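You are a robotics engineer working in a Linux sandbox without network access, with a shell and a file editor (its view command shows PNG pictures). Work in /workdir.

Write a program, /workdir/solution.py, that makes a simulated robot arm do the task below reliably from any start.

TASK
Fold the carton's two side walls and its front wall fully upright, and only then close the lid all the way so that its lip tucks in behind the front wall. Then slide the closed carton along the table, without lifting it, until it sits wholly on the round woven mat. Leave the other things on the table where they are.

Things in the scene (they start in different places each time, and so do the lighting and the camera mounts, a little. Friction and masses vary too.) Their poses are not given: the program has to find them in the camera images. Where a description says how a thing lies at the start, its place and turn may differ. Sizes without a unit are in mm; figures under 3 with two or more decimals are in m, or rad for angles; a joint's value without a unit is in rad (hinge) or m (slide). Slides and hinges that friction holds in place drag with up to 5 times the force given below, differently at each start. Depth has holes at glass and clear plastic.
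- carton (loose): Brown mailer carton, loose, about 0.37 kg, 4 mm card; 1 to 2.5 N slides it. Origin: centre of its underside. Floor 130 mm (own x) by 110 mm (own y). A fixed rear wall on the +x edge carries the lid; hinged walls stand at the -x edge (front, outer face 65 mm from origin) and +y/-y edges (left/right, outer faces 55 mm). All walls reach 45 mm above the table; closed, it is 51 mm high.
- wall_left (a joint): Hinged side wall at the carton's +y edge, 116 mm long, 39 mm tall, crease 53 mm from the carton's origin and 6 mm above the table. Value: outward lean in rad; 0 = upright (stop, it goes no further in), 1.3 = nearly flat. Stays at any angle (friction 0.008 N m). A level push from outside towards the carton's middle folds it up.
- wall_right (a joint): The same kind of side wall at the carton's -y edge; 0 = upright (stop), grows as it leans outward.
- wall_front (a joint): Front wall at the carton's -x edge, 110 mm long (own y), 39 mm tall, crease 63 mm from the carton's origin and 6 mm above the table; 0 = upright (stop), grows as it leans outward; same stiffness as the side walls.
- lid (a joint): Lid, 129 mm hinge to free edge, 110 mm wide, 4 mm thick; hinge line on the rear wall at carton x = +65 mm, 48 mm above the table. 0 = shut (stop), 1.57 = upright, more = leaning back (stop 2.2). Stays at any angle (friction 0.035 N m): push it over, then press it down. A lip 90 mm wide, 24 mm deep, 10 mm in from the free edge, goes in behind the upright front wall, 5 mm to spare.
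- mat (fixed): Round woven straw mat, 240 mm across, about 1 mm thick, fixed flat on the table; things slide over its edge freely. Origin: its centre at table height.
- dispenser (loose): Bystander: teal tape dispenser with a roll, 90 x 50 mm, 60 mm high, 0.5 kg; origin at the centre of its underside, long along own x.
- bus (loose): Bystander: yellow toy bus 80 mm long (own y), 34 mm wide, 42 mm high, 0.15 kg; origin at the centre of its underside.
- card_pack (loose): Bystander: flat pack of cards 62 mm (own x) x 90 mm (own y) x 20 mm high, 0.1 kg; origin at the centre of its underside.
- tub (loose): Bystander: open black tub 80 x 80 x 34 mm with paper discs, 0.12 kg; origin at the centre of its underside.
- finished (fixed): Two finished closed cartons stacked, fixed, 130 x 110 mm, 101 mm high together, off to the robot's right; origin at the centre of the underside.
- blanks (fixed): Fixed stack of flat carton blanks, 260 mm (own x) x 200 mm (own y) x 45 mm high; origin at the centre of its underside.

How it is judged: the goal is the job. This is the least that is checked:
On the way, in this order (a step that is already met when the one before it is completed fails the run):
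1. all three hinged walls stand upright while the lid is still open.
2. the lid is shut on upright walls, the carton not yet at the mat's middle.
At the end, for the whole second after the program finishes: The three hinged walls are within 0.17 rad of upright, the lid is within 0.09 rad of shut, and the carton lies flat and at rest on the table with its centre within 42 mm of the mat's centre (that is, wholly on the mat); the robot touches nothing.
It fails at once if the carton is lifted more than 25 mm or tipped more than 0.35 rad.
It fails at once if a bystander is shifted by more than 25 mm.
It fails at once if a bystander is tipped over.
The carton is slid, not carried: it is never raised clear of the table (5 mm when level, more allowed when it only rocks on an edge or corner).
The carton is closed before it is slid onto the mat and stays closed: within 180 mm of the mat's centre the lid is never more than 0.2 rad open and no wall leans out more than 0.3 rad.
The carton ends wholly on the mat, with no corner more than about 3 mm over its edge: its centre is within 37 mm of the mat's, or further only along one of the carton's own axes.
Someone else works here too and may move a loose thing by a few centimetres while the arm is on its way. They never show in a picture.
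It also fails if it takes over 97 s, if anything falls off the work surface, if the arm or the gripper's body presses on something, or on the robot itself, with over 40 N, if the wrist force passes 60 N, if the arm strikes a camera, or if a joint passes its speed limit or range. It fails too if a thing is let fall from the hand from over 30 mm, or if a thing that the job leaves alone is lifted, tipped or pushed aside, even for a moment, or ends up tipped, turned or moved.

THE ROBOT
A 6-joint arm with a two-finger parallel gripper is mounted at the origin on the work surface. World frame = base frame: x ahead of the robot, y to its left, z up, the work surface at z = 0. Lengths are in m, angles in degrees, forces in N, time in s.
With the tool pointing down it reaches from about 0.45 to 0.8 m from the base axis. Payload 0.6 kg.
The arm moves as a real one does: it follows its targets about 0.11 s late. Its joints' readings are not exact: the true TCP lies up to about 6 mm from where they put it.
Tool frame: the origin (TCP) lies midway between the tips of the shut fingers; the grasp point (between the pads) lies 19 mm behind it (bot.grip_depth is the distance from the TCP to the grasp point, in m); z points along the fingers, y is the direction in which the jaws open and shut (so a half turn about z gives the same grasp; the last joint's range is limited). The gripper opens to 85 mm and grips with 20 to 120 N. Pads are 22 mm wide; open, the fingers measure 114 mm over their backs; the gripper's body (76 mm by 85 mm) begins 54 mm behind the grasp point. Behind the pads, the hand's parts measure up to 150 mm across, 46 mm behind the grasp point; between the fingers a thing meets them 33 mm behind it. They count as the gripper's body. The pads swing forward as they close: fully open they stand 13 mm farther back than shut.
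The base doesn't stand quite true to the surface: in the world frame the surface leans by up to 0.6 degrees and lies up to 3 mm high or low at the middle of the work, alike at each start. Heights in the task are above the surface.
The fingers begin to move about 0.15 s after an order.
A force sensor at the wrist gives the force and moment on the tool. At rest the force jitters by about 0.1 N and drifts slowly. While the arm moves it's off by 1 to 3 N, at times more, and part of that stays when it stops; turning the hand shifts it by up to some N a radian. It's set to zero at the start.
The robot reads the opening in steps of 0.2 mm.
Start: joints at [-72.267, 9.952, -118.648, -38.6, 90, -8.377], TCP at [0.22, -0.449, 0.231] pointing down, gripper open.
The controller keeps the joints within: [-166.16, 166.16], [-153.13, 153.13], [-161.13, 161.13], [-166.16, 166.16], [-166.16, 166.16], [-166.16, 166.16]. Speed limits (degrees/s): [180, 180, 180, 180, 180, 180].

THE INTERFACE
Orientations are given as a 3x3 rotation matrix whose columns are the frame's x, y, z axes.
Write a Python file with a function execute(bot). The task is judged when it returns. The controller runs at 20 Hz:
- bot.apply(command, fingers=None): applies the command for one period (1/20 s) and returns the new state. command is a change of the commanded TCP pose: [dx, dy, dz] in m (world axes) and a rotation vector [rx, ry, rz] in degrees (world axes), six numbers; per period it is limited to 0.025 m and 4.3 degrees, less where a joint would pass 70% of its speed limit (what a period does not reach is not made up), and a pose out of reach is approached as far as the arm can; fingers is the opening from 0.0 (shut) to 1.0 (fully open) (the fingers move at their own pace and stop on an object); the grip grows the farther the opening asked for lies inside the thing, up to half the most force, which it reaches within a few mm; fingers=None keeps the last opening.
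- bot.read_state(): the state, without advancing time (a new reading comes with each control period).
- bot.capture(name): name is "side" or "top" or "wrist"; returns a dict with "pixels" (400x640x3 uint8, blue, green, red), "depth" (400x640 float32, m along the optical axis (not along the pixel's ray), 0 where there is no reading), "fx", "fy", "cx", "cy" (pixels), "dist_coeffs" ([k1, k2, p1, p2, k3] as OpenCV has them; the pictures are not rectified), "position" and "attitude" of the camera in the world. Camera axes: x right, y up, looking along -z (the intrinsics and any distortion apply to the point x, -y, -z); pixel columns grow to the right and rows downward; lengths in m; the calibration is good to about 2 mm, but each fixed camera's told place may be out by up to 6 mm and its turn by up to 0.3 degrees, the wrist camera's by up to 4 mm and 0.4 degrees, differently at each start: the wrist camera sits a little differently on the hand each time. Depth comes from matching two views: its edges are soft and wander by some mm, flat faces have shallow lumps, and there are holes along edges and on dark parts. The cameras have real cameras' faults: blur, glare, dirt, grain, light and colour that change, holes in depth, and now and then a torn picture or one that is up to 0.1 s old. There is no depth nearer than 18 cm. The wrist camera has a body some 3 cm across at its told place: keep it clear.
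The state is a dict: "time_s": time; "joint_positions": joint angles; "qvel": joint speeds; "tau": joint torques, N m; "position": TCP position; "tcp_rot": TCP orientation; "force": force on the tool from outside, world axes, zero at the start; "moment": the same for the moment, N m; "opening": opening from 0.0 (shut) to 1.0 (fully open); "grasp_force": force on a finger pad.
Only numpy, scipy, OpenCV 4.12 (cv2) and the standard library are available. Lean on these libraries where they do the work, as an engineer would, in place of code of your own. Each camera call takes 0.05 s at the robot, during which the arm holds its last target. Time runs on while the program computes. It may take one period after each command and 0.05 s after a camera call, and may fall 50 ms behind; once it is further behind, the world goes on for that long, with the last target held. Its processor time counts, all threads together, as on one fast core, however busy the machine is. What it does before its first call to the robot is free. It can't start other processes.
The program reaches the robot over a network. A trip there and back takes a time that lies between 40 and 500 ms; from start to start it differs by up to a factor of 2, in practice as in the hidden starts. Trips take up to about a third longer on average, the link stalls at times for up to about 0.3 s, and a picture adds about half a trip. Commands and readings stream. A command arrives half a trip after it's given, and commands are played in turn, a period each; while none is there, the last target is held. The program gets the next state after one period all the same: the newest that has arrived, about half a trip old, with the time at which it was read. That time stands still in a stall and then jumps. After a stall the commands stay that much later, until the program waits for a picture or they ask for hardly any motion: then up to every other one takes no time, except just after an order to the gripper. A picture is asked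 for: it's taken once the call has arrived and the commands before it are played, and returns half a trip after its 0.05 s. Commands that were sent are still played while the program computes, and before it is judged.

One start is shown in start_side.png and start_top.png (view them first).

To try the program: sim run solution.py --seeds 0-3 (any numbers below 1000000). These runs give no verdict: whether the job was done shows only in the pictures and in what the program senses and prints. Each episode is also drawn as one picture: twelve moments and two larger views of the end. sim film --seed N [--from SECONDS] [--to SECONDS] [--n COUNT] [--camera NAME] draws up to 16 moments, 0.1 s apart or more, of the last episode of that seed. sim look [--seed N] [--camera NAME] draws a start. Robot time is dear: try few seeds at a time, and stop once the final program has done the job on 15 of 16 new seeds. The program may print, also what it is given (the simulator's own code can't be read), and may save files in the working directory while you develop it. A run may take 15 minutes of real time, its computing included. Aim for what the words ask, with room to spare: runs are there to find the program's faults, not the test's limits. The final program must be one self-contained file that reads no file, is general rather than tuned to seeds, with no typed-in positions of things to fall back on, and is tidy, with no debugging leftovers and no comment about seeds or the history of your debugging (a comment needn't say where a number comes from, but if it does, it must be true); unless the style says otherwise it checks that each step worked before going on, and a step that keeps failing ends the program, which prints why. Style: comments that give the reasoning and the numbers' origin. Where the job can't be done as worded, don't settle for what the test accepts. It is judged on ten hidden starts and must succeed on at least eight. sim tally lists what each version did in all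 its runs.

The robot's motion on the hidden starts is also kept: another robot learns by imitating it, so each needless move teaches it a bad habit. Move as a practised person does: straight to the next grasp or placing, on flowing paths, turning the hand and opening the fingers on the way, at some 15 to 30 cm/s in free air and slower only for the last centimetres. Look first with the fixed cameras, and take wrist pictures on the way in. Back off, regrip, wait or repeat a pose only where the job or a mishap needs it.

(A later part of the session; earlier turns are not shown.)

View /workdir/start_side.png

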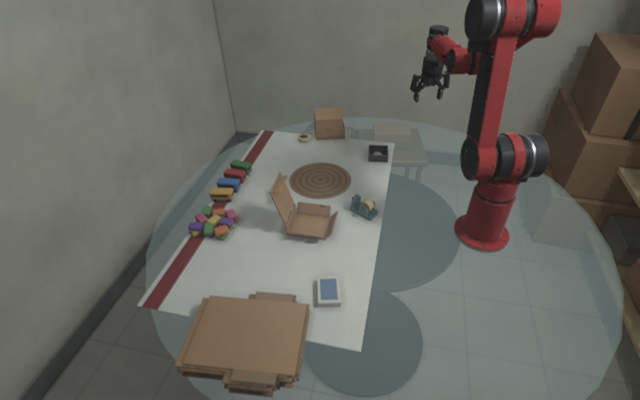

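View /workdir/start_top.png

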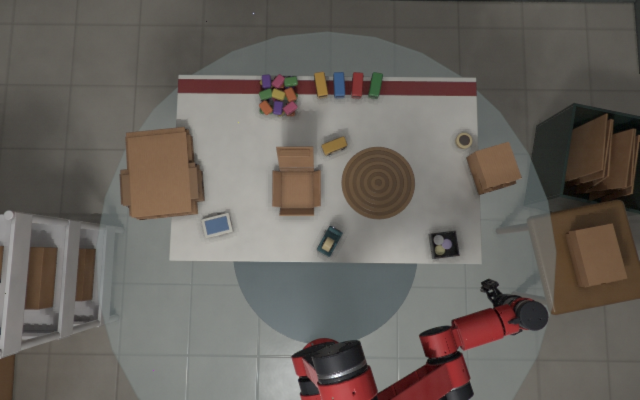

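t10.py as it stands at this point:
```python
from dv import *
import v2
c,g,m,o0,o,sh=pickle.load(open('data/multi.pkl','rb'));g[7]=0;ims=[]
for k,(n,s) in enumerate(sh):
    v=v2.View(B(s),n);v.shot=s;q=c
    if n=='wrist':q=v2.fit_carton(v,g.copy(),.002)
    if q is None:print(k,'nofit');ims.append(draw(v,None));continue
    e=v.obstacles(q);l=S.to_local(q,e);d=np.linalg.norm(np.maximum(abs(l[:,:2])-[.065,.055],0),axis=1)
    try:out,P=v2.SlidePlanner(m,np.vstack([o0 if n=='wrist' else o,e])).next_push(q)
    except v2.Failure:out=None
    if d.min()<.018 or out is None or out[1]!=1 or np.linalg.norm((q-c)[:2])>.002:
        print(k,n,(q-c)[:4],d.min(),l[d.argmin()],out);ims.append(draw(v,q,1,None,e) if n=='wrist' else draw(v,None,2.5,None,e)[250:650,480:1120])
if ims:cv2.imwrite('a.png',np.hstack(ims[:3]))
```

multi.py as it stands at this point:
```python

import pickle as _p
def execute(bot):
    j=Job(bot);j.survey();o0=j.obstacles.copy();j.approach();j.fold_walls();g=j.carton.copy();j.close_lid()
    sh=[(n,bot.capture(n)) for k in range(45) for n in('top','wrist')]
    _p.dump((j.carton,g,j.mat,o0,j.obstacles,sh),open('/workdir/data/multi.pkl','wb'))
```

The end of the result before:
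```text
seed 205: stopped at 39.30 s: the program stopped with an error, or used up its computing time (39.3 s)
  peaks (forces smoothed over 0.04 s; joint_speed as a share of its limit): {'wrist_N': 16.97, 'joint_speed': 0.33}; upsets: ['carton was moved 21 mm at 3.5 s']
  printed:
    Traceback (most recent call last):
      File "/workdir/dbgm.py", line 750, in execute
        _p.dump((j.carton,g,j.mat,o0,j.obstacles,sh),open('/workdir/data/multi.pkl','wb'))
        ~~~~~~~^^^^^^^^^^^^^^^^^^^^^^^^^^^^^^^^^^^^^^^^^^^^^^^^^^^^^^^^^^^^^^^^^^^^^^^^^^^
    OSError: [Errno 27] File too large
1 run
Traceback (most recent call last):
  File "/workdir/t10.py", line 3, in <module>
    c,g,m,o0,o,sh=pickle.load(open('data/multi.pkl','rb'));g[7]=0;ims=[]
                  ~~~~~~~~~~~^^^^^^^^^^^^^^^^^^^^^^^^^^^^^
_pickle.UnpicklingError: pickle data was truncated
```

```bash
cd /workdir; ls -la data/multi.pkl; cat > multi.py <<'E'

import pickle as _p
def execute(bot):
    j=Job(bot);j.survey();o0=j.obstacles.copy();j.approach();j.fold_walls();g=j.carton.copy();j.close_lid()
    _p.dump((j.carton,g,j.mat,o0,j.obstacles),open('/workdir/data/multi.pkl','wb'))
    for k in range(40):
        _p.dump([(n,bot.capture(n)) for n in('top','wrist')],open('/workdir/data/m%02d.pk'%k,'wb'))
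E
cat v2.py multi.py > dbgm.py; sim run dbgm.py --seeds 205 | grep -v drawn; sed -i "s|^c,g,m,o0,o,sh=\(.*\);g\[7\]=0|c,g,m,o0,o=\1;sh=[x for f in sorted(glob.glob('data/m*.pk')) for x in pickle.load(open(f,'rb'))];g[7]=0|" t10.py; OMP_NUM_THREADS=1 python3 t10.py
```

```text
-rw-r--r-- 1 agent agent 67108864 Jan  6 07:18 data/multi.pkl
seed 205: ran (38.27 s)
  peaks (forces smoothed over 0.04 s; joint_speed as a share of its limit): {'wrist_N': 16.97, 'joint_speed': 0.33}; upsets: ['carton was moved 21 mm at 3.5 s']
1 run
1 wrist [ 0.016 -0.012  0.    -0.375] 0.013340359657152842 [0.078 0.029 0.042] [0. 1. 0.]
9 wrist [ 0.011 -0.011  0.001 -0.464] 0.013124000761326512 [0.078 0.04  0.029] None
11 wrist [ 0.005 -0.003  0.    -0.198] 0.017437279231192884 [0.082 0.037 0.037] [0. 1. 0.]
21 wrist [ 0.009 -0.006  0.    -0.346] 0.009055038127405476 [0.074 0.034 0.037] [0. 1. 0.]
23 wrist [ 0.011 -0.007  0.001 -0.417] 0.005769976938779939 [0.071 0.035 0.036] None
27 wrist [ 0.013 -0.01   0.001 -0.426] 0.011962778144088873 [0.077 0.036 0.022] None
35 wrist [ 0.013 -0.006  0.001 -0.382] 0.004297532827209946 [0.069 0.044 0.016] None
45 wrist [ 0.012 -0.011  0.001 -0.433] 0.006035387778241197 [0.071 0.031 0.019] None
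55 wrist [ 0.009 -0.005  0.001 -0.353] 0.008385847133067545 [0.073 0.048 0.016] [-0. -1. -0.]
65 wrist [ 0.018 -0.013  0.    -0.275] 0.011915542430137281 [0.061 0.067 0.037] [0. 1. 0.]
69 wrist [ 0.012 -0.01   0.001 -0.444] 0.007361062096356244 [0.072 0.028 0.017] None
71 wrist [ 0.027 -0.012  0.    -0.005] 0.002705175309854063 [0.068 0.038 0.017] [0. 1. 0.]
73 wrist [ 0.019 -0.009 -0.    -0.002] 0.004759213403850687 [0.07  0.009 0.037] [0. 1. 0.]
75 wrist [ 0.011 -0.007  0.001 -0.366] 0.003534322532087106 [0.068 0.057 0.036] [-0. -1. -0.]
77 wrist [ 0.015 -0.013  0.001 -0.373] 0.013155638252781168 [0.078 0.029 0.036] [0. 1. 0.]
```

```bash
cd /workdir && cat -n solution.py | sed -n 1,400p
```

```bash
cd /workdir && cat -n solution.py | sed -n 400,800p; cat t10.py stress.py t6.py hook.py; ls data | head -100
```

```text
     1	"""Fold a mailer carton's walls, shut its lid and slide it onto the round mat.
     2	
     3	The hand points down throughout. Its shut fingers fold the walls and the lid, with the jaws along
     4	the carton's own x and the camera towards the carton's -y, where it stays clear of the open lid.
     5	The open fingers then push the carton at two points, so that it follows the hand's line and turn.
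     6	Before each stage a jointed model of the carton is fitted to a wrist picture, which checks the
     7	last stage and aims the next. Lengths are in m and angles in rad.
     8	"""
     9	import itertools
    10	
    11	import cv2
    12	import numpy as np
    13	from scipy import ndimage
    14	from scipy.optimize import least_squares
    15	
    16	cv2.setNumThreads(1)
    17	X, Y, Z = np.eye(3)
    18	
    19	# The carton and the mat, from the task's description.
    20	HALF_X, HALF_Y = 0.065, 0.055
    21	HALF_CARD = 0.002
    22	CREASE_Z, WALL_HEIGHT = 0.006, 0.039
    23	HINGE, LID_LENGTH = np.array([0.065, 0.0, 0.048]), 0.129
    24	MAT_RADIUS = 0.120
    25	# A carton's state is the vector [x, y, z, yaw, left wall, right wall, front wall, lid].
    26	YAW, LEFT, RIGHT, FRONT, LID = 3, 4, 5, 6, 7
    27	# Each wall's outward direction, its crease's distance from the origin and its half length.
    28	WALLS = {LEFT: (Y, 0.053, 0.058), RIGHT: (-Y, 0.053, 0.058), FRONT: (-X, 0.063, 0.055)}
    29	
    30	# The hand. The pads are 22 mm wide; in wrist pictures the shut pair is 16 mm thick, and the
    31	# thicker part of the fingers begins about 17 mm above the tips.
    32	PAD_HALF_WIDTH, PAD_HALF_THICKNESS = 0.011, 0.008
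    33	ENGAGE = 0.011        # how far the tips reach below an edge that they push: only the pads touch
    34	GAP = 0.010           # room beside an edge on the way down: about twice the wrist camera's error
    35	CLEAR_Z = 0.072       # tips pass over the walls (45 mm) and the tallest bystander (60 mm)
    36	PUSH_OPENING = 0.9    # pads 76 mm apart, well within a 110 mm face
    37	PUSH_Z = 0.020        # so far open the tips stand about 10 mm higher, on the wall's upper half
    38	
    39	# The table that matters: the arm's reach ahead of the base, widened by about a carton's size.
    40	AREA_FROM, AREA_TO = np.array([0.30, -0.55]), np.array([0.90, 0.55])
    41	RIM_SEEN = 0.58       # measured: the mat scores 0.64 to 0.92 in find_mat, other things under 0.5
    42	
    43	PERIOD = 0.05
    44	FREE, NEAR, TOUCH, SLIDE, CREEP = 0.28, 0.14, 0.06, 0.15, 0.012   # speeds, m/s
    45	ACCELERATION = 0.6    # m/s^2; far below friction * g, so the carton does not run ahead of the hand
    46	TURN_RADIUS = 0.22    # m of path per rad of turn: 73 deg/s at most, under the limit of 86
    47	MAX_TWIST = 2.7       # heading less bearing from the base: 155 deg; the last joint ends at 166
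    48	BUMP_FORCE = 20.0     # N; the job needs under 3 N and the sensor is off by up to 3 N in motion
    49	PRESS_FORCE = 4.0     # N; the stiffest lid drags with 0.175 N m / 0.1 m, under 2 N
    50	
    51	UPRIGHT, SHUT, CENTRED = 0.12, 0.05, 0.025   # accepted; the task allows 0.17, 0.09 and 0.037
    52	TRIES = 3
    53	
    54	
    55	class Failure(Exception):
    56	    """A step kept failing; the message says which."""
    57	
    58	
    59	def turn(angle):
    60	    c, s = np.cos(angle), np.sin(angle)
    61	    return np.array([[c, -s, 0], [s, c, 0], [0, 0, 1]])
    62	
    63	
    64	def wrap(angle):
    65	    return (angle + np.pi) % (2 * np.pi) - np.pi
    66	
    67	
    68	def to_world(carton, local):
    69	    return np.asarray(local) @ turn(carton[YAW]).T + carton[:3]
    70	
    71	
    72	def to_local(carton, points):
    73	    return (points - carton[:3]) @ turn(carton[YAW])
    74	
    75	
    76	# ---------------------------------------------------------------- the carton's model
    77	
    78	def lid_axes(angle):
    79	    """Directions from the hinge to the free edge, and out of the lid's outer face."""
    80	    return -X * np.cos(angle) + Z * np.sin(angle), X * np.sin(angle) + Z * np.cos(angle)
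    81	
    82	
    83	def panels(carton):
    84	    """Floor, rear wall, hinged walls, lid and lip as boxes: centres, axes (rows), half sizes."""
    85	    boxes = [(Z * HALF_CARD, (X, Y, Z), (HALF_X, HALF_Y, HALF_CARD)),
    86	             (np.array([0.063, 0, 0.0245]), (Y, Z, X), (HALF_Y, 0.0205, HALF_CARD))]
    87	    for wall, (out, crease, half_length) in WALLS.items():
    88	        c, s = np.cos(carton[wall]), np.sin(carton[wall])
    89	        up = out * s + Z * c
    90	        boxes.append((out * crease + Z * CREASE_Z + up * WALL_HEIGHT / 2,
    91	                      (out[[1, 0, 2]], up, out * c - Z * s), (half_length, WALL_HEIGHT / 2, HALF_CARD)))
    92	    along, outer = lid_axes(carton[LID])
    93	    # A nearly shut lid is thickened inwards, so that depth points cannot settle on its underside.
    94	    half = np.interp(carton[LID], [0.1, 0.3], [0.012, HALF_CARD])
    95	    boxes.append((HINGE + along * LID_LENGTH / 2 + outer * (HALF_CARD - half),
    96	                  (Y, along, outer), (HALF_Y, LID_LENGTH / 2, half)))
    97	    boxes.append((HINGE + along * 0.119 - outer * 0.014, (Y, outer, along), (0.045, 0.012, HALF_CARD)))
    98	    centres, axes, halves = zip(*boxes)
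    99	    return to_world(carton, centres), np.array(axes) @ turn(carton[YAW]).T, np.array(halves)
   100	
   101	
   102	def surface_distance(boxes, points):
   103	    """Signed distance from each point to the nearest panel."""
   104	    centres, axes, halves = boxes
   105	    beyond = np.abs(axes @ points.T - axes @ centres[:, :, None]) - halves[:, :, None]
   106	    outside = np.sqrt((np.maximum(beyond, 0) ** 2).sum(1))
   107	    return (outside + np.minimum(beyond.max(1), 0)).min(0)
   108	
   109	
   110	def over_floor(carton, points):
   111	    """Which points lie over the carton's floor or within 8 mm of it, where nothing else can be."""
   112	    return (np.abs(to_local(carton, points)[:, :2]) < [HALF_X + 0.008, HALF_Y + 0.008]).all(1)
   113	
   114	
   115	def outline_distance(boxes, eye, rays):
   116	    """By how much each ray misses the carton (negative: cuts into it), by separating axes."""
   117	    centres, axes, halves = boxes
   118	    o, d, h = axes @ (eye - centres)[:, :, None], axes @ rays.T, halves[:, :, None]
   119	    o2, d2, h2 = (a[:, [1, 2, 0]] for a in (o, d, h))
   120	    miss = np.abs(d * o2 - d2 * o) - h * np.abs(d2) - h2 * np.abs(d)
   121	    return (miss / np.sqrt(d * d + d2 * d2 + 1e-12)).max(1).min(0)
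   122	
   123	
   124	# ---------------------------------------------------------------- seeing
   125	
   126	def thin(array, count):
   127	    """At most `count` of the rows, in a shuffled order."""
   128	    return array[np.random.default_rng(0).permutation(len(array))[:count]]
   129	
   130	
   131	def grow(mask, size):
   132	    return cv2.dilate(mask.astype(np.uint8), np.ones((size, size), np.uint8)) > 0
   133	
   134	
   135	class View:
   136	    """One picture as world points, with the table's plane and the outlines of brown things."""
   137	
   138	    def __init__(self, bot, camera):
   139	        shot = bot.capture(camera)
   140	        self.eye, self.attitude = np.asarray(shot["position"]), np.asarray(shot["attitude"])
   141	        self.matrix = np.array([[shot["fx"], 0, shot["cx"]], [0, shot["fy"], shot["cy"]], [0, 0, 1]])
   142	        self.distortion = np.asarray(shot["dist_coeffs"])
   143	        step = 3 if camera == "wrist" else 2
   144	        rows, cols = np.mgrid[0:shot["depth"].shape[0]:step, 0:shot["depth"].shape[1]:step]
   145	        depth = shot["depth"][rows, cols]
   146	        self.seen = depth > 0
   147	        rays = self.rays(cols, rows).reshape(*depth.shape, 3)
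   148	        # A pixel without depth is put 30 mm up, about where the top of a bystander would be.
   149	        depth = np.where(self.seen, depth, (0.03 - self.eye[2]) / np.minimum(rays[..., 2], -0.01))
   150	        self.points = self.eye + rays * depth[..., None]
   151	        xy, z = self.points[..., :2], self.points[..., 2]
   152	        self.in_area = ((xy > AREA_FROM) & (xy < AREA_TO)).all(-1) & (z > -0.04)
   153	        self.valid = self.seen & self.in_area
   154	
   155	        low = self.valid & (np.abs(z) < 0.02)
   156	        if low.sum() < 200:
   157	            raise Failure(f"the {camera} camera does not see the table")
   158	        flat = thin(self.points[low], 1500)
   159	        terms = np.c_[flat[:, :2], np.ones(len(flat))]
   160	        self.plane = least_squares(lambda k: terms @ k - flat[:, 2], np.zeros(3),
   161	                                   jac=lambda k: terms, loss="soft_l1", f_scale=0.002).x
   162	        self.height = z - self.table_z(self.points)
   163	
   164	        # Card is much redder than blue and, unlike the shadows of a warm lamp, redder than green.
   165	        # The lightest bare table tells what white is in this light.
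   166	        image = cv2.GaussianBlur(shot["pixels"], (3, 3), 0)
   167	        self.blue, green, red = cv2.split(image.astype(np.float32))
   168	        bare = low & (self.blue[rows, cols] >= np.percentile(self.blue[rows, cols][low], 85))
   169	        warmth, redness = np.log((red + 12) / (self.blue + 12)), np.log((red + 12) / (green + 12))
   170	        warmth -= np.median(warmth[rows, cols][bare])
   171	        redness -= np.median(redness[rows, cols][bare])
   172	        light = self.blue / np.median(self.blue[rows, cols][bare])
   173	        self.table_coloured = ((np.abs(warmth) < 0.15) & (light > 0.55))[rows, cols]
   174	        threshold = 0.30 if camera == "wrist" else 0.20    # the fixed cameras' colours are paler
   175	        brown = (warmth > threshold) & (redness > threshold / 3) & (red > self.blue + 4)
   176	        self.brown = brown[rows, cols]
   177	        white = (warmth < 0.7 * threshold) & (light > 0.1)    # the table, also in shadow
   178	        edges = cv2.Canny(image, 12, 30, L2gradient=True) > 0
   179	        # Across a shadow's edge the light changes but hardly the colour.
   180	        edges &= cv2.morphologyEx(warmth, cv2.MORPH_GRADIENT, np.ones((5, 5), np.uint8)) > threshold
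   181	        rows, cols = np.nonzero(edges & grow(brown, 5) & grow(white, 7))
   182	        # The mat has the carton's colour, but its rim borders on nothing raised.
   183	        raised = grow(self.valid & (self.height > 0.015), 7)[rows // step, cols // step]
   184	        self.outline = self.rays(cols[raised], rows[raised])
   185	
   186	    def rays(self, cols, rows):
   187	        """World directions of pixels, of unit length along the optical axis."""
   188	        if not np.size(cols):
   189	            return np.zeros((0, 3))
   190	        pixels = np.stack([cols, rows], -1).reshape(-1, 1, 2).astype(np.float32)
   191	        u, v = cv2.undistortPoints(pixels, self.matrix, self.distortion)[:, 0].T
   192	        return np.c_[u, -v, -np.ones(len(u))] @ self.attitude.T
   193	
   194	    def table_z(self, points):
   195	        return points[..., :2] @ self.plane[:2] + self.plane[2]
   196	
   197	    def plan_view(self, corner, shape, cell, z):
   198	        """The blue channel on a level plane at height z; rows run along x, columns along y."""
   199	        grid = np.c_[Y * cell, X * cell, np.r_[corner, z] - self.eye]
   200	        to_camera = np.diag([1, -1, -1]) @ self.attitude.T @ grid
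   201	        maps = cv2.initUndistortRectifyMap(self.matrix, self.distortion, np.linalg.inv(to_camera),
   202	                                           np.eye(3), shape[::-1], cv2.CV_32FC1)
   203	        return cv2.remap(self.blue, *maps, cv2.INTER_LINEAR, borderMode=cv2.BORDER_REPLICATE)
   204	
   205	    def obstacles(self, carton):
   206	        """Points (x, y, height) of everything that stands on the table except the carton."""
   207	        # The top camera's depth is off by about 5 mm rms, which can make bare table look raised.
   208	        raised = self.valid & (self.height > np.where(self.table_coloured, 0.018, 0.012))
   209	        # Depth edges are soft: pixels around the arm and the carton hang in mid-air, so they are
   210	        # left out, and so are specks. The rest is widened by a pixel, as its edges sag too.
   211	        own = self.seen & (self.height > 0.125)
   212	        points = self.points[raised]
   213	        own[raised] |= over_floor(carton, points) | (surface_distance(panels(carton), points) < 0.010)
   214	        raised &= ~grow(own, 7)
   215	        raised |= grow(raised, 5) & ~self.seen & ~self.table_coloured    # holes on dark things
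   216	        raised = ndimage.binary_opening(raised & ~grow(own, 7), np.ones((3, 3)))
   217	        tops = ndimage.maximum_filter(np.where(raised, self.height, 0), 3)
   218	        return np.dstack([self.points[..., :2], tops])[self.in_area & (tops > 0)]
   219	
   220	
   221	def fit_carton(view, guess, noise):
   222	    """Fit the model to a view whose depth is good to `noise`; None if it does not fit.
   223	
   224	    Depth alone pulls the guess in from some centimetres away. The outline against the table,
   225	    which is sharper and counts threefold, then settles the pose and the joints.
   226	    """
   227	    lower = np.r_[[-np.inf] * 4, [-0.15] * 3, -0.15]
   228	    upper = np.r_[[np.inf] * 4, [1.4] * 3, 2.3]
   229	    scale = np.array([0.01, 0.01, 0.01, 0.1, 0.3, 0.3, 0.3, 0.1])
   230	    guess = np.clip(guess, lower + 0.01, upper - 0.01)
   231	    guess[2] = view.table_z(guess[:3])
   232	    held = 100 if guess[LID] < 0.3 else 0    # a shut lid hides the walls: they stay as guessed
   233	    raised = view.valid & (view.height > 0.015)
   234	    raised[raised] = surface_distance(panels(guess), view.points[raised]) < 0.06
   235	    # Colour tells the carton from its neighbours, unless glare has washed most of it out.
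   236	    card = raised & view.brown
   237	    points = view.points[card if card.sum() > 0.5 * raised.sum() else raised]
   238	    if len(points) < 50:
   239	        return None
   240	    points = thin(points, 1500)
   241	
   242	    def solve(start, points, rays, spread, stiffness):
   243	        def residuals(carton):
   244	            boxes = panels(carton)
   245	            data = np.r_[surface_distance(boxes, points),
   246	                         3 * outline_distance(boxes, view.eye, rays)] / spread
   247	            # A Cauchy loss on the data only, so that other things nearby cannot pull the fit.
   248	            return np.r_[np.sign(data) * np.sqrt(np.log1p(data ** 2)),
   249	                         (carton - guess) / scale * stiffness]
   250	        return least_squares(residuals, start, bounds=(lower, upper), x_scale=scale,
   251	                             ftol=2e-3, max_nfev=15).x
   252	
   253	    # The stiffnesses tie each value to the guess; the height, taken from the table, most firmly.
   254	    carton = solve(guess, points[:300], view.outline[:0], 0.008,
   255	                   [0.1, 0.1, 30, 0.1, *[held + 3] * 3, 0.5])
   256	    for gate, spread in ((0.012, 3 * noise), (0.005, noise)):
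   257	        boxes = panels(carton)
   258	        near = thin(points[surface_distance(boxes, points) < gate + 2 * noise], 300)
   259	        rim = thin(view.outline, 3000)
   260	        rim = thin(rim[np.abs(outline_distance(boxes, view.eye, rim)) < gate], 300)
   261	        carton = solve(carton, near, rim, spread, [0.1, 0.1, 15, 0.1, *[held + 0.5] * 3, 0.2])
   262	    error = np.abs(surface_distance(panels(carton), points))
   263	    error = error[error < 0.025]
   264	    if len(error) < 50 or np.mean(error < 3 * noise) < 0.7 or carton[LID] < -0.08:
   265	        return None
   266	    return carton
   267	
   268	
   269	def find_carton(views):
   270	    """The open lid is the only thing in the work space over 125 mm; its plane gives the pose."""
   271	    points = np.vstack([view.points[view.valid] for view in views])
   272	    points = points[(points[:, 2] > 0.07) & (points[:, 2] < 0.20)]
   273	    summit = points[points[:, 2] > 0.125]
   274	    if len(summit) < 15:
   275	        return None
   276	    lid = points[np.linalg.norm((points - np.median(summit, 0))[:, :2], axis=1) < 0.085]
   277	    normal = np.linalg.eigh(np.cov(lid.T))[1][:, 0]
   278	    normal *= np.sign(normal[0])
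   279	    yaw, lean, middle = np.arctan2(normal[1], normal[0]), -np.arcsin(normal[2]), lid.mean(0)
   280	    offset = [HINGE[0] + (middle[2] - HINGE[2]) * np.tan(lean), 0, middle[2]]
   281	    guess = np.r_[middle - turn(yaw) @ offset, yaw, 0.6, 0.6, 0.6, np.pi / 2 + lean]
   282	    fits = (fit_carton(view, guess, 0.005) for view in views)
   283	    return next((fit for fit in fits if fit is not None), guess)
   284	
   285	
   286	def find_mat(view, area_from, area_to, z):
   287	    """The best centre for the mat in an area, and how much of its rim shows there (0 to 1).
   288	
   289	    Glare can wash out the straw's colour, so this goes by shape: all round the mat, the picture
   290	    gets lighter straight outwards.
   291	    """
   292	    cell = 0.003
   293	    shape = tuple(int(n) for n in (area_to - area_from) / cell)
   294	    image = cv2.GaussianBlur(np.log(view.plan_view(area_from, shape, cell, z) + 12), (0, 0), 1.0)
   295	    slopes = np.array(np.gradient(image))
   296	    slopes /= np.linalg.norm(slopes, axis=0) + 0.02    # faint slopes are grain and soft shadow
   297	    reach = round(MAT_RADIUS / cell) + 2
   298	    offsets = np.mgrid[-reach:reach + 1, -reach:reach + 1]
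   299	    radius = np.linalg.norm(offsets, axis=0)
   300	    ring = np.maximum(1 - np.abs(radius - MAT_RADIUS / cell), 0)
   301	    score = sum(cv2.filter2D(slope, -1, offset / np.maximum(radius, 1) * ring / ring.sum(),
   302	                             borderType=cv2.BORDER_CONSTANT) for slope, offset in zip(slopes, offsets))
   303	    return area_from + cell * np.array(np.unravel_index(score.argmax(), shape)), score.max()
   304	
   305	
   306	# ---------------------------------------------------------------- moving
   307	
   308	class Arm:
   309	    """Streams smooth paths. A pose is [x, y, z, heading of the tool's x]; the tool points down."""
   310	
   311	    def __init__(self, bot):
   312	        self.bot = bot
   313	        self.state = bot.read_state()
   314	        rotation = self.state["tcp_rot"]
   315	        self.pose = np.r_[self.state["position"], np.arctan2(rotation[1, 0], rotation[0, 0])]
   316	        self.unloaded = self.state["force"]
   317	
   318	    def step(self, pose, fingers=None):
   319	        change = pose - self.pose
   320	        self.state = self.bot.apply(np.r_[change[:3], 0, 0, np.degrees(change[3])], fingers)
   321	        self.pose = pose
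   322	
   323	    def settle(self):
   324	        """Let the arm, which follows 0.11 s late, arrive."""
   325	        for _ in range(3):
   326	            self.step(self.pose)
   327	
   328	    def rezero(self):
   329	        """At rest in free air: take up the force sensor's drift and any motion not carried out."""
   330	        self.state = self.bot.read_state()
   331	        if np.abs(self.state["qvel"]).max() < 1.5:    # not a stale reading from on the way
   332	            self.unloaded = self.state["force"]
   333	            self.pose = np.r_[self.state["position"], self.pose[3]]
   334	
   335	    def follow(self, waypoints, fingers=None):
   336	        """Pass through waypoints (pose, speed on the way to it, radius that rounds its corner).
   337	
   338	        On a bump the hand goes back the way it came and False is returned.
   339	        """
   340	        poses = sample_path(self.pose, waypoints)
   341	        for i, pose in enumerate(poses):
   342	            self.step(pose, fingers)
   343	            # Readings come late: those from the path's start may still show an earlier contact.
   344	            under_way = np.linalg.norm(self.state["position"] - poses[0, :3]) > 0.01
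   345	            if under_way and np.linalg.norm(self.state["force"] - self.unloaded) > BUMP_FORCE:
   346	                print(f"bumped into something near {np.round(self.state['position'], 3)}")
   347	                for earlier in poses[max(i - 20, 0):i][::-1]:
   348	                    self.step(earlier)
   349	                return False
   350	        return True
   351	
   352	    def press(self, depth):
   353	        """Creep down until something stops the fingers, `depth` at most.
   354	
   355	        Contact was measured at about 5 N per mm, so a target kept within 2.5 mm of the newest
   356	        reading bounds the force however slow the link is.
   357	        """
   358	        floor, deadline = self.pose[2] - depth, self.state["time_s"] + 4.0
   359	        while (self.state["force"][2] - self.unloaded[2] < PRESS_FORCE
   360	               and self.pose[2] > floor and self.state["time_s"] < deadline):
   361	            lowest = min(self.state["position"][2] - 0.0025, self.pose[2])
   362	            self.step(np.r_[self.pose[:2], max(self.pose[2] - CREEP * PERIOD, lowest), self.pose[3]])
   363	
   364	
   365	def sample_path(start, waypoints):
   366	    """One pose per period along a path with rounded corners, within the speed and acceleration."""
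   367	    metric = np.array([1, 1, 1, TURN_RADIUS])
   368	    corners = np.array([start] + [pose for pose, _, _ in waypoints]) * metric
   369	    legs = np.diff(corners, axis=0)
   370	    lengths = np.maximum(np.linalg.norm(legs, axis=1), 1e-9)
   371	    # A corner may use up to half of each leg beside it; the path's two ends stay sharp.
   372	    radii = np.array([0] + [radius for _, _, radius in waypoints[:-1]] + [0])
   373	    leave = corners[:-1] + legs * np.minimum(radii[:-1] / lengths, 0.5)[:, None]
   374	    arrive = corners[1:] - legs * np.minimum(radii[1:] / lengths, 0.5)[:, None]
   375	    t = np.linspace(0, 1, 16)[:, None]
   376	    points, limits = [], []
   377	    for i, (_, speed, _) in enumerate(waypoints):
   378	        points.append(leave[i] + t * (arrive[i] - leave[i]))
   379	        limits.append(np.full(len(t), speed))
   380	        if i + 1 < len(waypoints):
   381	            points.append((1 - t) ** 2 * arrive[i] + 2 * t * (1 - t) * corners[i + 1]
   382	                          + t ** 2 * leave[i + 1])
   383	            limits.append(speed + t[:, 0] * (waypoints[i + 1][1] - speed))
   384	    points, limits = np.vstack(points), np.concatenate(limits)
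   385	    arc = np.r_[0, np.cumsum(np.linalg.norm(np.diff(points, axis=0), axis=1))]
   386	    even, ds = np.linspace(0, arc[-1] + 1e-6, int(arc[-1] / 0.001) + 4, retstep=True)
   387	    points = np.stack([np.interp(even, arc, column) for column in points.T], 1)
   388	
   389	    curvature = np.linalg.norm(np.diff(points, 2, axis=0), axis=1) / ds ** 2
   390	    squared = np.interp(even, arc, limits) ** 2
   391	    squared[1:-1] = np.minimum(squared[1:-1], ACCELERATION / (curvature + 1e-9))
   392	    squared[[0, -1]] = 0
   393	    ramp = 2 * ACCELERATION * even
   394	    squared = np.minimum(np.minimum.accumulate(squared - ramp) + ramp,
   395	                         np.minimum.accumulate((squared + ramp)[::-1])[::-1] - ramp)
   396	    speeds = np.sqrt(np.maximum(squared, 0))
   397	    times = np.r_[0, np.cumsum(2 * ds / (speeds[1:] + speeds[:-1]))]
   398	    ticks = np.arange(0, times[-1] + 2 * PERIOD, PERIOD)
   399	    poses = np.stack([np.interp(ticks, times, column) for column in points.T], 1)
   400	    return ndimage.convolve1d(poses, [0.25, 0.5, 0.25], axis=0, mode="nearest") / metric
```

```text
   400	    return ndimage.convolve1d(poses, [0.25, 0.5, 0.25], axis=0, mode="nearest") / metric
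   401	
   402	
   403	def hand_at(carton, local):
   404	    """The working pose of the hand at a place given in the carton's frame."""
   405	    place = to_world(carton, local)
   406	    return np.r_[place, max(carton[YAW] - np.pi / 2, np.arctan2(place[1], place[0]) - MAX_TWIST)]
   407	
   408	
   409	# ---------------------------------------------------------------- planning
   410	
   411	def wall_edge(wall, angle):
   412	    """A wall's outer top edge: its distance from the carton's origin, and its height."""
   413	    c, s = np.cos(angle), np.sin(angle)
   414	    return WALLS[wall][1] + WALL_HEIGHT * s + HALF_CARD * c, CREASE_Z + WALL_HEIGHT * c - HALF_CARD * s
   415	
   416	
   417	def finger_room(carton, tips, obstacles):
   418	    """Level distance from the shut hand, its tips at `tips` (carton frame), to the obstacles."""
   419	    offset = to_local(carton, obstacles) - tips
   420	    above = obstacles[:, 2] - tips[2] + 0.008    # with room for errors in height
   421	    # The hand flares along the jaws, to 150 mm across at 65 mm above the tips.
   422	    half = np.c_[np.interp(above, [0.017, 0.065], [0.015, 0.075]),
   423	                 np.interp(above, [0.017, 0.073], [0.014, 0.038])]
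   424	    room = np.linalg.norm(np.maximum(np.abs(offset[:, :2]) - half, 0), axis=1)
   425	    return room[above > 0].min(initial=1.0)
   426	
   427	
   428	def fold_path(carton, walls, obstacles):
   429	    """Waypoints that fold the given walls one after the other, and where that leaves the carton.
   430	
   431	    The fingers follow the arc of each wall's top edge, where the lever is longest, and sink a
   432	    little over the last 0.2 rad, so that their friction holds the carton down against a stiff
   433	    crease. They go on past upright: the wall is then on its stop despite the camera's error, and
   434	    the carton yields by sliding. That also fixes where the opposite wall is.
   435	    """
   436	    carton, path, located = carton.copy(), [], False
   437	    for wall in walls:
   438	        out = WALLS[wall][0]
   439	        half = PAD_HALF_THICKNESS if wall == FRONT else PAD_HALF_WIDTH
   440	        overshoot = 0.004 if located and wall != FRONT else 0.006
   441	        located |= wall != FRONT
   442	        lean = max(carton[wall], 0.4)    # a wall in deep shade can look straighter than it is
   443	        reach, height = wall_edge(wall, lean)
   444	        low = max(height - ENGAGE, 0.008)
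   445	        entry = out * (reach + half + GAP)
   446	        # Side walls are pushed ahead of their middle, which keeps the knuckles off the lid.
   447	        places = ([Y * d for d in (0, 0.015, -0.015, 0.03, -0.03)] if wall == FRONT
   448	                  else [X * d for d in (-0.015, -0.025, -0.035)])
   449	        rooms = [finger_room(carton, place + entry + Z * low, obstacles) for place in places]
   450	        place = places[np.minimum(rooms, 0.012).argmax()]    # the first with 12 mm, else the roomiest
   451	
   452	        path.append((hand_at(carton, place + entry + Z * CLEAR_Z), FREE, 0.025))
   453	        path.append((hand_at(carton, place + entry + Z * low), NEAR, 0.008))
   454	        for angle in np.linspace(lean, 0.2, 3):
   455	            reach, height = wall_edge(wall, angle)
   456	            tips = place + out * (reach + half) + Z * max(height - ENGAGE, low)
   457	            path.append((hand_at(carton, tips), TOUCH, 0.01))
   458	        carton[:3] = to_world(carton, -out * overshoot)
   459	        carton[wall] = 0.0
   460	        face = place + out * (wall_edge(wall, 0.0)[0] + half)
   461	        path.append((hand_at(carton, face + Z * (tips[2] - 0.002)), TOUCH, 0.0))
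   462	        # After the last wall the hand rises until its knuckles are above the lid's lip.
   463	        rise = 0.115 if wall == walls[-1] else CLEAR_Z
   464	        path.append((hand_at(carton, face + out * 0.010 + Z * rise), NEAR, 0.025))
   465	    return path, carton
   466	
   467	
   468	def lid_top(carton):
   469	    return HINGE[2] + LID_LENGTH * np.sin(min(carton[LID], np.pi / 2))
   470	
   471	
   472	def lid_path(carton):
   473	    """Waypoints that take the shut fingers behind the lid and bring it down nearly to its stop.
   474	
   475	    The stiffest lid needs 1.4 N at its edge, which can slide the carton. So the fingers keep
   476	    slipping towards the hinge, and their friction presses the carton onto the table. Only on a
   477	    lid over 0.35 rad past upright, where that drag would pull it further open, they ride the edge.
   478	    """
   479	    start, upright = max(carton[LID], 0.15), np.pi / 2
   480	    knee = np.clip(start, upright, upright + 0.35)
   481	
   482	    def height(angle):
   483	        return LID_LENGTH * np.sin(max(angle, knee)) - ENGAGE - 0.012 * max(knee - angle, 0)
   484	
   485	    def tips(angle):
   486	        along, outer = lid_axes(angle)
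   487	        if angle > upright:    # leaning back, the lid meets the fingers with its free edge
   488	            contact = X * along[0] * LID_LENGTH + Z * height(angle)
   489	        else:
   490	            contact = along * np.interp(angle, [0, upright], [0.095, height(upright)])
   491	        return HINGE + contact + outer * HALF_CARD + X * PAD_HALF_THICKNESS
   492	
   493	    if start > 1.0:
   494	        entry = tips(start) + X * (GAP + 0.004)
   495	        path = [(hand_at(carton, [entry[0], 0, lid_top(carton) + 0.022]), FREE, 0.018),
   496	                (hand_at(carton, entry), NEAR, 0.008)]
   497	    else:
   498	        path = [(hand_at(carton, tips(start + 0.25)), FREE, 0.02)]
   499	    # The path ends 3 mm short of the stop, as the wrist camera's heights scatter by about that.
   500	    for angle in np.linspace(start, 0.03, int(start / 0.12) + 2):
   501	        speed = TOUCH if angle > start - 0.1 or angle < 0.1 else NEAR
   502	        path.append((hand_at(carton, tips(angle)), speed, 0.01))
   503	    return path
   504	
   505	
   506	class SlidePlanner:
   507	    """Finds pushes that keep the carton clear of other things and seated on the two fingers.
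   508	
   509	    Level positions are complex numbers here, and costs are in metres of detour.
   510	    """
   511	    CELL = 0.004
   512	    FACES = (X, -X, Y, -Y)
   513	    # Room kept from other things. The top camera, which sees them, can be out by 6 mm and
   514	    # 0.3 degrees at 1.65 m, so by 15 mm, and the arm by 6 mm.
   515	    WANTED_ROOM, NEEDED_ROOM = 0.040, 0.021
   516	
   517	    def __init__(self, mat, obstacles):
   518	        self.mat = complex(*mat)
   519	        # Something low in the middle of the mat is only a lump in the depth.
   520	        real = (np.linalg.norm(obstacles[:, :2] - mat, axis=1) > 0.095) | (obstacles[:, 2] > 0.025)
   521	        free = np.ones(((AREA_TO - AREA_FROM) / self.CELL + 2).astype(int), bool)
   522	        free[tuple(np.round((obstacles[real, :2] - AREA_FROM) / self.CELL).astype(int).T)] = False
   523	        self.room_map = ndimage.distance_transform_edt(free) * self.CELL
   524	        side = np.linspace(-1, 1, 8)
   525	        self.outline = np.r_[HALF_X * side + 1j * HALF_Y, HALF_X * side - 1j * HALF_Y,
   526	                             HALF_X + 1j * HALF_Y * side, -HALF_X + 1j * HALF_Y * side]
   527	
   528	    def room(self, centres, yaws, shape):
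   529	        """Distance from other things to a shape (carton frame) at each of the poses."""
   530	        swept = centres[..., None] + shape * np.exp(1j * yaws)[..., None]
   531	        cells = [(swept.real - AREA_FROM[0]) / self.CELL, (swept.imag - AREA_FROM[1]) / self.CELL]
   532	        return ndimage.map_coordinates(self.room_map, cells, order=0, mode="nearest").min(-1)
   533	
   534	    def best_push(self, out, centres, yaws, detour):
   535	        """The cheapest of some paths (rows) that push the face `out`: cost, face and poses."""
   536	        # The table's drag acts about 80 mm ahead of the fingers, and resists turning with a radius
   537	        # of about 60 mm. Its line must stay well inside the pads' outer edges, 46 mm to each side.
   538	        inward, moves = -complex(*out[:2]), np.diff(centres)
   539	        slip = np.angle(moves / (inward * np.exp(1j * yaws[:, :-1])))
   540	        lever = 0.080 * np.tan(np.clip(slip, -1.2, 1.2)) + 0.060 ** 2 * np.diff(yaws) / np.abs(moves)
   541	        lever, slip = np.abs(lever).max(1), np.abs(slip).max(1)
   542	        seated = (lever < 0.035) & (slip < 0.42)
   543	        if not seated.any():
   544	            return np.inf, out, None
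   545	        centres, yaws, moves = centres[seated], yaws[seated], moves[seated]
   546	
   547	        # The fingers reach 25 mm behind the pushed face, and a gap more as they come down.
   548	        depth = np.abs(out) @ [HALF_X, HALF_Y, 0]
   549	        fingers = inward * (-depth - 0.025 + 1j * np.array([-0.053, -0.035, 0.035, 0.053]))
   550	        room = self.room(centres, yaws, np.r_[self.outline, fingers])
   551	        landing = self.room(centres[0, 0], yaws[0, 0], np.r_[fingers, fingers - inward * GAP])
   552	        room[:, 0] = np.minimum(room[:, 0], landing)
   553	        # A carton that starts close to something need only gain room as it goes.
   554	        travelled = np.c_[np.zeros(len(moves)), np.cumsum(np.abs(moves), axis=1)]
   555	        possible = max(self.room(centres[0, 0], yaws[0, 0], self.outline), 0.012) + 0.1 * travelled
   556	        wanting = np.maximum(np.minimum(self.WANTED_ROOM, possible) - room, 0)
   557	        lacking = np.maximum(np.minimum(self.NEEDED_ROOM, possible) - room, 0)
   558	
   559	        # Pushing the front or the rear takes a quarter turn of the hand, which counts as a detour.
   560	        cost = (detour[seated] + 0.02 * abs(out[0]) + 6 * np.maximum(lever[seated] - 0.028, 0)
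   561	                + 3 * (wanting.max(1) + wanting.mean(1)) + 30 * lacking.max(1))
   562	        cost[(room[:, 3:].min(1) < self.CELL) | (landing < 2 * self.CELL)] = np.inf    # would touch
   563	        best = cost.argmin()
   564	        return cost[best], out, np.c_[centres[best].real, centres[best].imag, yaws[best]]
   565	
   566	    def direct(self, start, yaw):
   567	        """The best single push to the mat's centre, among gently bowed and turning paths."""
   568	        travel = self.mat - start
   569	        t, bows = np.linspace(0, 1, 21), np.linspace(-0.8, 0.8, 9)
   570	        early, late, swing = (grid.reshape(-1, 1) for grid in
   571	                              np.meshgrid(bows, bows, np.linspace(-0.8, 0.8, 17)))
   572	        aside = t * (1 - t) * (early * (1 - t) + late * t)
   573	        centres = start + travel * (t + 1j * aside)
   574	        yaws = yaw + swing * (1 - (1 - t) ** 2)
   575	        detour = np.abs(aside).max(1) * abs(travel) + 0.02 * (np.abs(swing) + np.abs(early - late))[:, 0]
   576	        behind = [out for out in self.FACES
   577	                  if abs(np.angle(-travel / (complex(*out[:2]) * np.exp(1j * yaw)))) < 1.1]
   578	        return min((self.best_push(out, centres, yaws, detour) for out in behind), key=lambda p: p[0])
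   579	
   580	    def next_push(self, carton):
   581	        """The face to push (its outward direction) and the carton's poses [x, y, yaw] on the way.
   582	
   583	        Where the direct way is blocked or tight, this is a short, straight push that clears it.
   584	        """
   585	        start, yaw = complex(*carton[:2]), carton[YAW]
   586	        cost, out, poses = self.direct(start, yaw)
   587	        second_push = 0.15    # what setting the hand down once more is worth
   588	        t = np.linspace(0, 1, 9)[None]
   589	        for length, face, slip in itertools.product((0.02, 0.05, 0.08, 0.11), self.FACES, (0, -0.3, 0.3)):
   590	            step = -complex(*face[:2]) * length * np.exp(1j * (yaw + slip))
   591	            detour = second_push + 0.5 * (length + abs(self.mat - start - step) - abs(self.mat - start))
   592	            if detour < cost:
   593	                first, _, aside = self.best_push(face, start + step * t, yaw + 0 * t, np.array([detour]))
   594	                if first < cost and (total := first + self.direct(start + step, yaw)[0]) < cost:
   595	                    cost, out, poses = total, face, aside
   596	        if np.isinf(cost):
   597	            raise Failure("other things block the carton's way to the mat")
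   598	        return out, poses
   599	
   600	
   601	def slide_path(carton, out, poses, heading):
   602	    """Waypoints that put the open fingers behind a face, push the carton through `poses` and
   603	    rise to where the camera looks down on it; and where that leaves the carton."""
   604	    # Either side of the fingers can push: take the one that turns the hand least and keeps the
   605	    # last joint in range all the way.
   606	    normal = carton[YAW] + np.arctan2(out[1], out[0])
   607	    bearings, turned = np.arctan2(poses[:, 1], poses[:, 0]), poses[:, 2] - carton[YAW]
   608	    options = [bearings[0] + wrap(normal + flip - bearings[0]) for flip in (0, np.pi)]
   609	    heading = min(options, key=lambda h: abs(h - heading)
   610	                  + 10 * (np.abs(h + turned - bearings).max() > MAX_TWIST - 0.1))
   611	    face = out * (np.abs(out) @ [HALF_X, HALF_Y, 0] + PAD_HALF_WIDTH)
   612	
   613	    def hand(pose, gap, z):
   614	        place = to_world(np.r_[pose[:2], carton[2], pose[2]], face + out * gap + Z * z)
   615	        return np.r_[place, heading + pose[2] - carton[YAW]]
   616	
   617	    moved = carton.copy()
   618	    moved[[0, 1, YAW]] = poses[-1]
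   619	    last = heading + turned[-1]
   620	    # The fingers also touch the lid's edge, and an upward rub could open it. So they take up the
   621	    # carton gently, sink 4 mm as they push, and back off before they rise.
   622	    heights = np.linspace(PUSH_Z + 0.004, PUSH_Z, len(poses))
   623	    path = [(hand(poses[0], GAP + 0.004, CLEAR_Z + 0.01), FREE, 0.03),
   624	            (hand(poses[0], GAP + 0.002, heights[0]), NEAR, 0.008)]
   625	    path += [(hand(pose, 0, heights[i]), TOUCH if i < 2 else SLIDE, 0.02)
   626	             for i, pose in enumerate(poses[:-1])]
   627	    path += [(hand(poses[-1], 0, PUSH_Z), SLIDE, 0.0),
   628	             (hand(poses[-1], 0.012, PUSH_Z), NEAR, 0.006),
   629	             (hand(poses[-1], 0.012, CLEAR_Z + 0.01), FREE, 0.025),
   630	             (np.r_[moved[:3] + turn(last) @ [-0.02, 0, 0.16], last], FREE, 0.0)]
   631	    return path, moved
   632	
   633	
   634	# ---------------------------------------------------------------- the job
   635	
   636	class Job:
   637	    def __init__(self, bot):
   638	        self.bot, self.arm = bot, Arm(bot)
   639	        self.carton = self.mat = None
   640	        self.obstacles = self.nearby = None    # other things: all known, and in the last wrist view
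   641	
   642	    def survey(self):
   643	        """Find the carton, the mat and the other things with the fixed cameras."""
   644	        for _ in range(TRIES):
   645	            views = [View(self.bot, "top"), View(self.bot, "side")]
   646	            self.carton = find_carton(views)
   647	            # The top camera comes first: seen from the side, an error in height shifts the mat.
   648	            mats = (find_mat(view, AREA_FROM, AREA_TO, 0.0) for view in views)
   649	            self.mat = next((centre for centre, score in mats if score > RIM_SEEN), None)
   650	            if self.carton is not None and self.mat is not None:
   651	                self.obstacles = views[0].obstacles(self.carton)
   652	                self.carton[2] = 0.0
   653	                return
   654	        raise Failure(f"the fixed cameras do not find the {'mat' if self.mat is None else 'carton'}")
   655	
   656	    def move_and_look(self, path, expected, fingers=None):
   657	        """Follow a path that should leave the carton as `expected` and ends at a viewpoint; from
   658	        there, see how the carton really is. Returns the view."""
   659	        if not self.arm.follow(path, fingers):
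   660	            self.escape()
   661	        self.arm.settle()
   662	        for _ in range(TRIES):
   663	            view = View(self.bot, "wrist")
   664	            self.arm.rezero()
   665	            if np.linalg.norm(expected[:2] - self.mat) < MAT_RADIUS:
   666	                view.outline = view.outline[:0]    # brown on brown, the carton shows none
   667	            for done in (1, 0.75, 0.5, 0.25, 0):    # the move may have worked only in part
   668	                carton = fit_carton(view, self.carton + done * (expected - self.carton), 0.002)
   669	                if carton is not None:
   670	                    self.carton = carton
   671	                    self.nearby = thin(view.obstacles(carton), 1500)
   672	                    return view
   673	        raise Failure("the wrist camera does not find the carton")
   674	
   675	    def overhead(self):
   676	        """The viewpoint from which the hand can go on over the lid. The camera, 75 mm beside the
   677	        fingers, is then between the side walls, where their top edges make the outline."""
   678	        return hand_at(self.carton, [-0.02, 0.035, max(lid_top(self.carton) + 0.022, 0.16)])
   679	
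   680	    def escape(self):
   681	        """After a bump, rise straight up and go to where the whole carton can be seen."""
   682	        goal = self.overhead()
   683	        above = np.r_[self.arm.pose[:2], max(goal[2], self.arm.pose[2] + 0.01), self.arm.pose[3]]
   684	        if not self.arm.follow([(above, NEAR, 0.02), (goal, NEAR, 0.0)]):
   685	            raise Failure("the hand is blocked")
   686	
   687	    def approach(self):
   688	        """Come in from the front, clear of the lid even if the carton has been moved meanwhile,
   689	        and look as late and as low as the depth's 18 cm minimum allows."""
   690	        path = [(hand_at(self.carton, [-0.085, -0.03, 0.20]), FREE, 0.10),
   691	                (hand_at(self.carton, [-0.05, 0.025, 0.125]), FREE, 0.0)]
   692	        self.move_and_look(path, self.carton, fingers=0.0)
   693	
   694	    def fold_walls(self):
   695	        # The wall that faces the mat goes first, so the open carton yields away from the mat.
   696	        mat_is_left = to_local(self.carton, np.r_[self.mat, 0])[1] > 0
   697	        walls = order = [LEFT, FRONT, RIGHT] if mat_is_left else [RIGHT, FRONT, LEFT]
   698	        for _ in range(TRIES):
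   699	            path, folded = fold_path(self.carton, walls, np.vstack([self.obstacles, self.nearby]))
   700	            self.move_and_look(path + [(self.overhead(), FREE, 0.0)], folded)
   701	            walls = [wall for wall in order if self.carton[wall] > UPRIGHT]
   702	            if not walls:
   703	                return
   704	        raise Failure(f"the walls do not stay upright: {np.round(self.carton[LEFT:LID], 2)} rad")
   705	
   706	    def close_lid(self):
   707	        for _ in range(TRIES):
   708	            if self.arm.follow(lid_path(self.carton), fingers=0.0):
   709	                self.arm.press(0.012)
   710	                path = [(self.arm.pose + [0, 0, 0.03, 0], FREE, 0.02),
   711	                        (hand_at(self.carton, [0, 0.015, 0.13]), FREE, 0.0)]
   712	                self.move_and_look(path, np.r_[self.carton[:LID], 0.0], fingers=PUSH_OPENING)
   713	            else:
   714	                self.escape()
   715	                self.move_and_look([(self.overhead(), NEAR, 0.0)], self.carton)
   716	            if self.carton[LID] < SHUT:
   717	                return
   718	        raise Failure(f"the lid stays {self.carton[LID]:.2f} rad open")
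   719	
   720	    def slide_to_mat(self):
   721	        """Returns how far the carton ends from the mat's centre."""
   722	        # Something may have been moved into the way since the first look.
   723	        self.obstacles = np.vstack([self.obstacles, View(self.bot, "top").obstacles(self.carton)])
   724	        for _ in range(TRIES + 1):    # one push may only clear the way
   725	            # Wrist views count only from here on: in those of the open carton, a flap that is
   726	            # fitted a little off would pass for another thing.
   727	            known = np.vstack([self.obstacles, self.nearby])
   728	            self.obstacles = known[~over_floor(self.carton, known)]
   729	            out, poses = SlidePlanner(self.mat, self.obstacles).next_push(self.carton)
   730	            path, moved = slide_path(self.carton, out, poses, self.arm.pose[3])
   731	            view = self.move_and_look(path, moved, fingers=PUSH_OPENING)
   732	            # Seen in one picture, the carton and the mat share the camera's error.
   733	            centre, score = find_mat(view, self.mat - 0.16, self.mat + 0.16, self.carton[2])
   734	            if score > RIM_SEEN:
   735	                self.mat = centre
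   736	            if self.carton[LID] > SHUT:
   737	                self.close_lid()
   738	            miss = np.linalg.norm(self.carton[:2] - self.mat)
   739	            if miss < CENTRED:
   740	                if score <= RIM_SEEN:
   741	                    raise Failure("the carton has been slid, but no mat shows around it")
   742	                return miss
   743	        raise Failure(f"the carton stays {miss * 1000:.0f} mm from the mat's centre")
   744	
   745	
   746	def execute(bot):
   747	    job = Job(bot)
   748	    try:
   749	        job.survey()
   750	        job.approach()
   751	        job.fold_walls()
   752	        job.close_lid()
   753	        miss = job.slide_to_mat()
   754	        print(f"done: the closed carton is {miss * 1000:.0f} mm from the mat's centre")
   755	    except Failure as failure:
   756	        print(f"stopped: {failure}")
from dv import *
import v2
c,g,m,o0,o=pickle.load(open('data/multi.pkl','rb'));sh=[x for f in sorted(glob.glob('data/m*.pk')) for x in pickle.load(open(f,'rb'))];g[7]=0;ims=[]
for k,(n,s) in enumerate(sh):
    v=v2.View(B(s),n);v.shot=s;q=c
    if n=='wrist':q=v2.fit_carton(v,g.copy(),.002)
    if q is None:print(k,'nofit');ims.append(draw(v,None));continue
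    e=v.obstacles(q);l=S.to_local(q,e);d=np.linalg.norm(np.maximum(abs(l[:,:2])-[.065,.055],0),axis=1)
    try:out,P=v2.SlidePlanner(m,np.vstack([o0 if n=='wrist' else o,e])).next_push(q)
    except v2.Failure:out=None
    if d.min()<.018 or out is None or out[1]!=1 or np.linalg.norm((q-c)[:2])>.002:
        print(k,n,(q-c)[:4],d.min(),l[d.argmin()],out);ims.append(draw(v,q,1,None,e) if n=='wrist' else draw(v,None,2.5,None,e)[250:650,480:1120])
if ims:cv2.imwrite('a.png',np.hstack(ims[:3]))
from dv import *
rng=np.random.default_rng(1);ims=[]
for f in sorted(glob.glob('data/r*.pkl')):
    L=pickle.load(open(f,'rb'));W=[(V(L['shots'][i][1],'wrist'),g,q) for i,g,q in L['fits'] if L['shots'][i][0]=='wrist']
    v,g,q=W[0];ref=S.fit_carton(v,q.copy(),.002);bad=none=0;mx=np.zeros(8)
    for k in range(20):
        a=rng.uniform(0,7);g=ref+np.r_[.045*np.cos(a),.045*np.sin(a),0,rng.uniform(-.25,.25),rng.uniform(-.3,.3,3),rng.uniform(-.1,.1)]
        r=S.fit_carton(v,g,.002)
        if r is None:none+=1
        else:
            e=abs(r-ref);bad+=(e[:2].max()>.004 or e[4:7].max()>.2);mx=np.maximum(mx,e)
    g=ref.copy();g[4:7]=0
    print(f[-10:],'none',none,'bad',bad,mx,'| walls from 0:',(S.fit_carton(v,g,.002)-ref)[4:7],'| folded',S.fit_carton(W[1][0],W[1][1].copy(),.002)[4:7], 'lid from 0',S.fit_carton(W[1][0],np.r_[W[1][1][:7],0],.002))
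    v,g,q=W[3];v.outline=v.outline[:0];r=S.fit_carton(v,g+[.02,-.02,0,.15,0,0,0,0],.002);ims.append(draw(v,r)[:320,120:520])
ims+=[ims[0]*0]*(-len(ims)%4)
cv2.imwrite('a.png',np.vstack([np.hstack(ims[i:i+4]) for i in range(0,len(ims),4)]))
from dv import *
R=[];ims=[]
for f in sorted(glob.glob('data/r*.pkl')):
    L=pickle.load(open(f,'rb'));m=L['plans'][0][1];row=[]
    for i,g,q in L['fits'][1:]:
        if q[7]>1:continue
        v=V(L['shots'][i][1],'wrist')
        if np.linalg.norm(g[:2]-m)<.12:v.outline=v.outline[:0]
        r=S.fit_carton(v,g.copy(),.002);row.append('%.3f>%.3f(%.0f)'%(q[7],r[7],1e3*np.linalg.norm((r-g)[:2])))
    print(f[-10:-4],*row);ims.append(draw(v,r)[:320,120:520])
ims=ims[-12:];cv2.imwrite('a.png',np.vstack([np.hstack(ims[i:i+4]) for i in range(0,len(ims),4)]))

import pickle as _p, time as _t
np.set_printoptions(precision=3,suppress=True,linewidth=170)
_ex=execute; _L={'log':[],'shots':[],'fits':[],'plans':[]}
class _B:
    def __init__(s,b): s.b=b
    def read_state(s): return s.b.read_state()
    def apply(s,c,f=None):
        r=s.b.apply(c,f); _L['log'].append((np.array(c),f,r)); return r
    def capture(s,n):
        r=s.b.capture(n); _L['shots'].append((n,r,len(_L['log']))); return r
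_fc=fit_carton
def fit_carton(v,g,n):
    r=_fc(v,g,n); _L['fits'].append(([i for i,x in enumerate(_L['shots']) if np.array_equal(x[1]['position'],v.eye)][-1],g.copy(),None if r is None else r.copy()))
    print('t%.1f'%(_L['log'][-1][2]['time_s'] if _L['log'] else 0),r,'' if r is None else 'd mm %s yaw %.3f'%(np.round(to_local(g,r[:3])*1000,1),r[3]-g[3])); return r
_fm=find_mat
def find_mat(*a):
    r=_fm(*a); print('  mat',r); return r
_si=SlidePlanner.__init__;_sn=SlidePlanner.next_push
def _i(s,m,o): _si(s,m,o); s._m,s._o=m,o
def _nx(s,c):
    r=_sn(s,c); _L['plans'].append((c.copy(),s._m,s._o,r)); print('  push',r[0],r[1][-1]); return r
SlidePlanner.__init__=_i;SlidePlanner.next_push=_nx
_pr=Arm.press
def _press(s,*a):
    z=s.pose[2];r=_pr(s,*a); print('  press',r,'from %.4f to %.4f read %.4f'%(z,s.pose[2],s.state['position'][2])); return r
Arm.press=_press
def execute(bot):
    try:
        _ex(_B(bot)); _L['end']={n:bot.capture(n) for n in('top','side')}
    finally:
        n='/workdir/data/r%d.pkl'%(_t.time()*1000); print(n); _p.dump(_L,open(n,'wb'))
L1799219711140.pkl
c1799217298385.pkl
c1799217298756.pkl
c1799217298801.pkl
c1799217298952.pkl
c1799217301991.pkl
c1799217302538.pkl
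e1799217514488.pkl
e1799217514635.pkl
e1799217516187.pkl
e1799217516441.pkl
m00.pk
m01.pk
m02.pk
m03.pk
m04.pk
m05.pk
m06.pk
m07.pk
m08.pk
m09.pk
m10.pk
m11.pk
m12.pk
m13.pk
m14.pk
m15.pk
m16.pk
m17.pk
m18.pk
m19.pk
m20.pk
m21.pk
m22.pk
m23.pk
m24.pk
m25.pk
m26.pk
m27.pk
m28.pk
m29.pk
m30.pk
m31.pk
m32.pk
m33.pk
m34.pk
m35.pk
m36.pk
m37.pk
m38.pk
m39.pk
multi.pkl
r1799217941289.pkl
r1799217941316.pkl
r1799218084203.pkl
r1799218084313.pkl
r1799218084760.pkl
r1799218084922.pkl
r1799218102103.pkl
r1799218102611.pkl
r1799218372335.pkl
r1799218372773.pkl
r1799218373537.pkl
r1799218373680.pkl
r1799218387085.pkl
r1799218387868.pkl
r1799218387915.pkl
r1799218389261.pkl
r1799218672649.pkl
r1799218704165.pkl
r1799218705741.pkl
r1799218952121.pkl
r1799218971251.pkl
r1799219004549.pkl
r1799219226309.pkl
r1799219250240.pkl
r1799219274963.pkl
r1799219301489.pkl
r1799219416899.pkl
r1799219442457.pkl
r1799219671689.pkl
```

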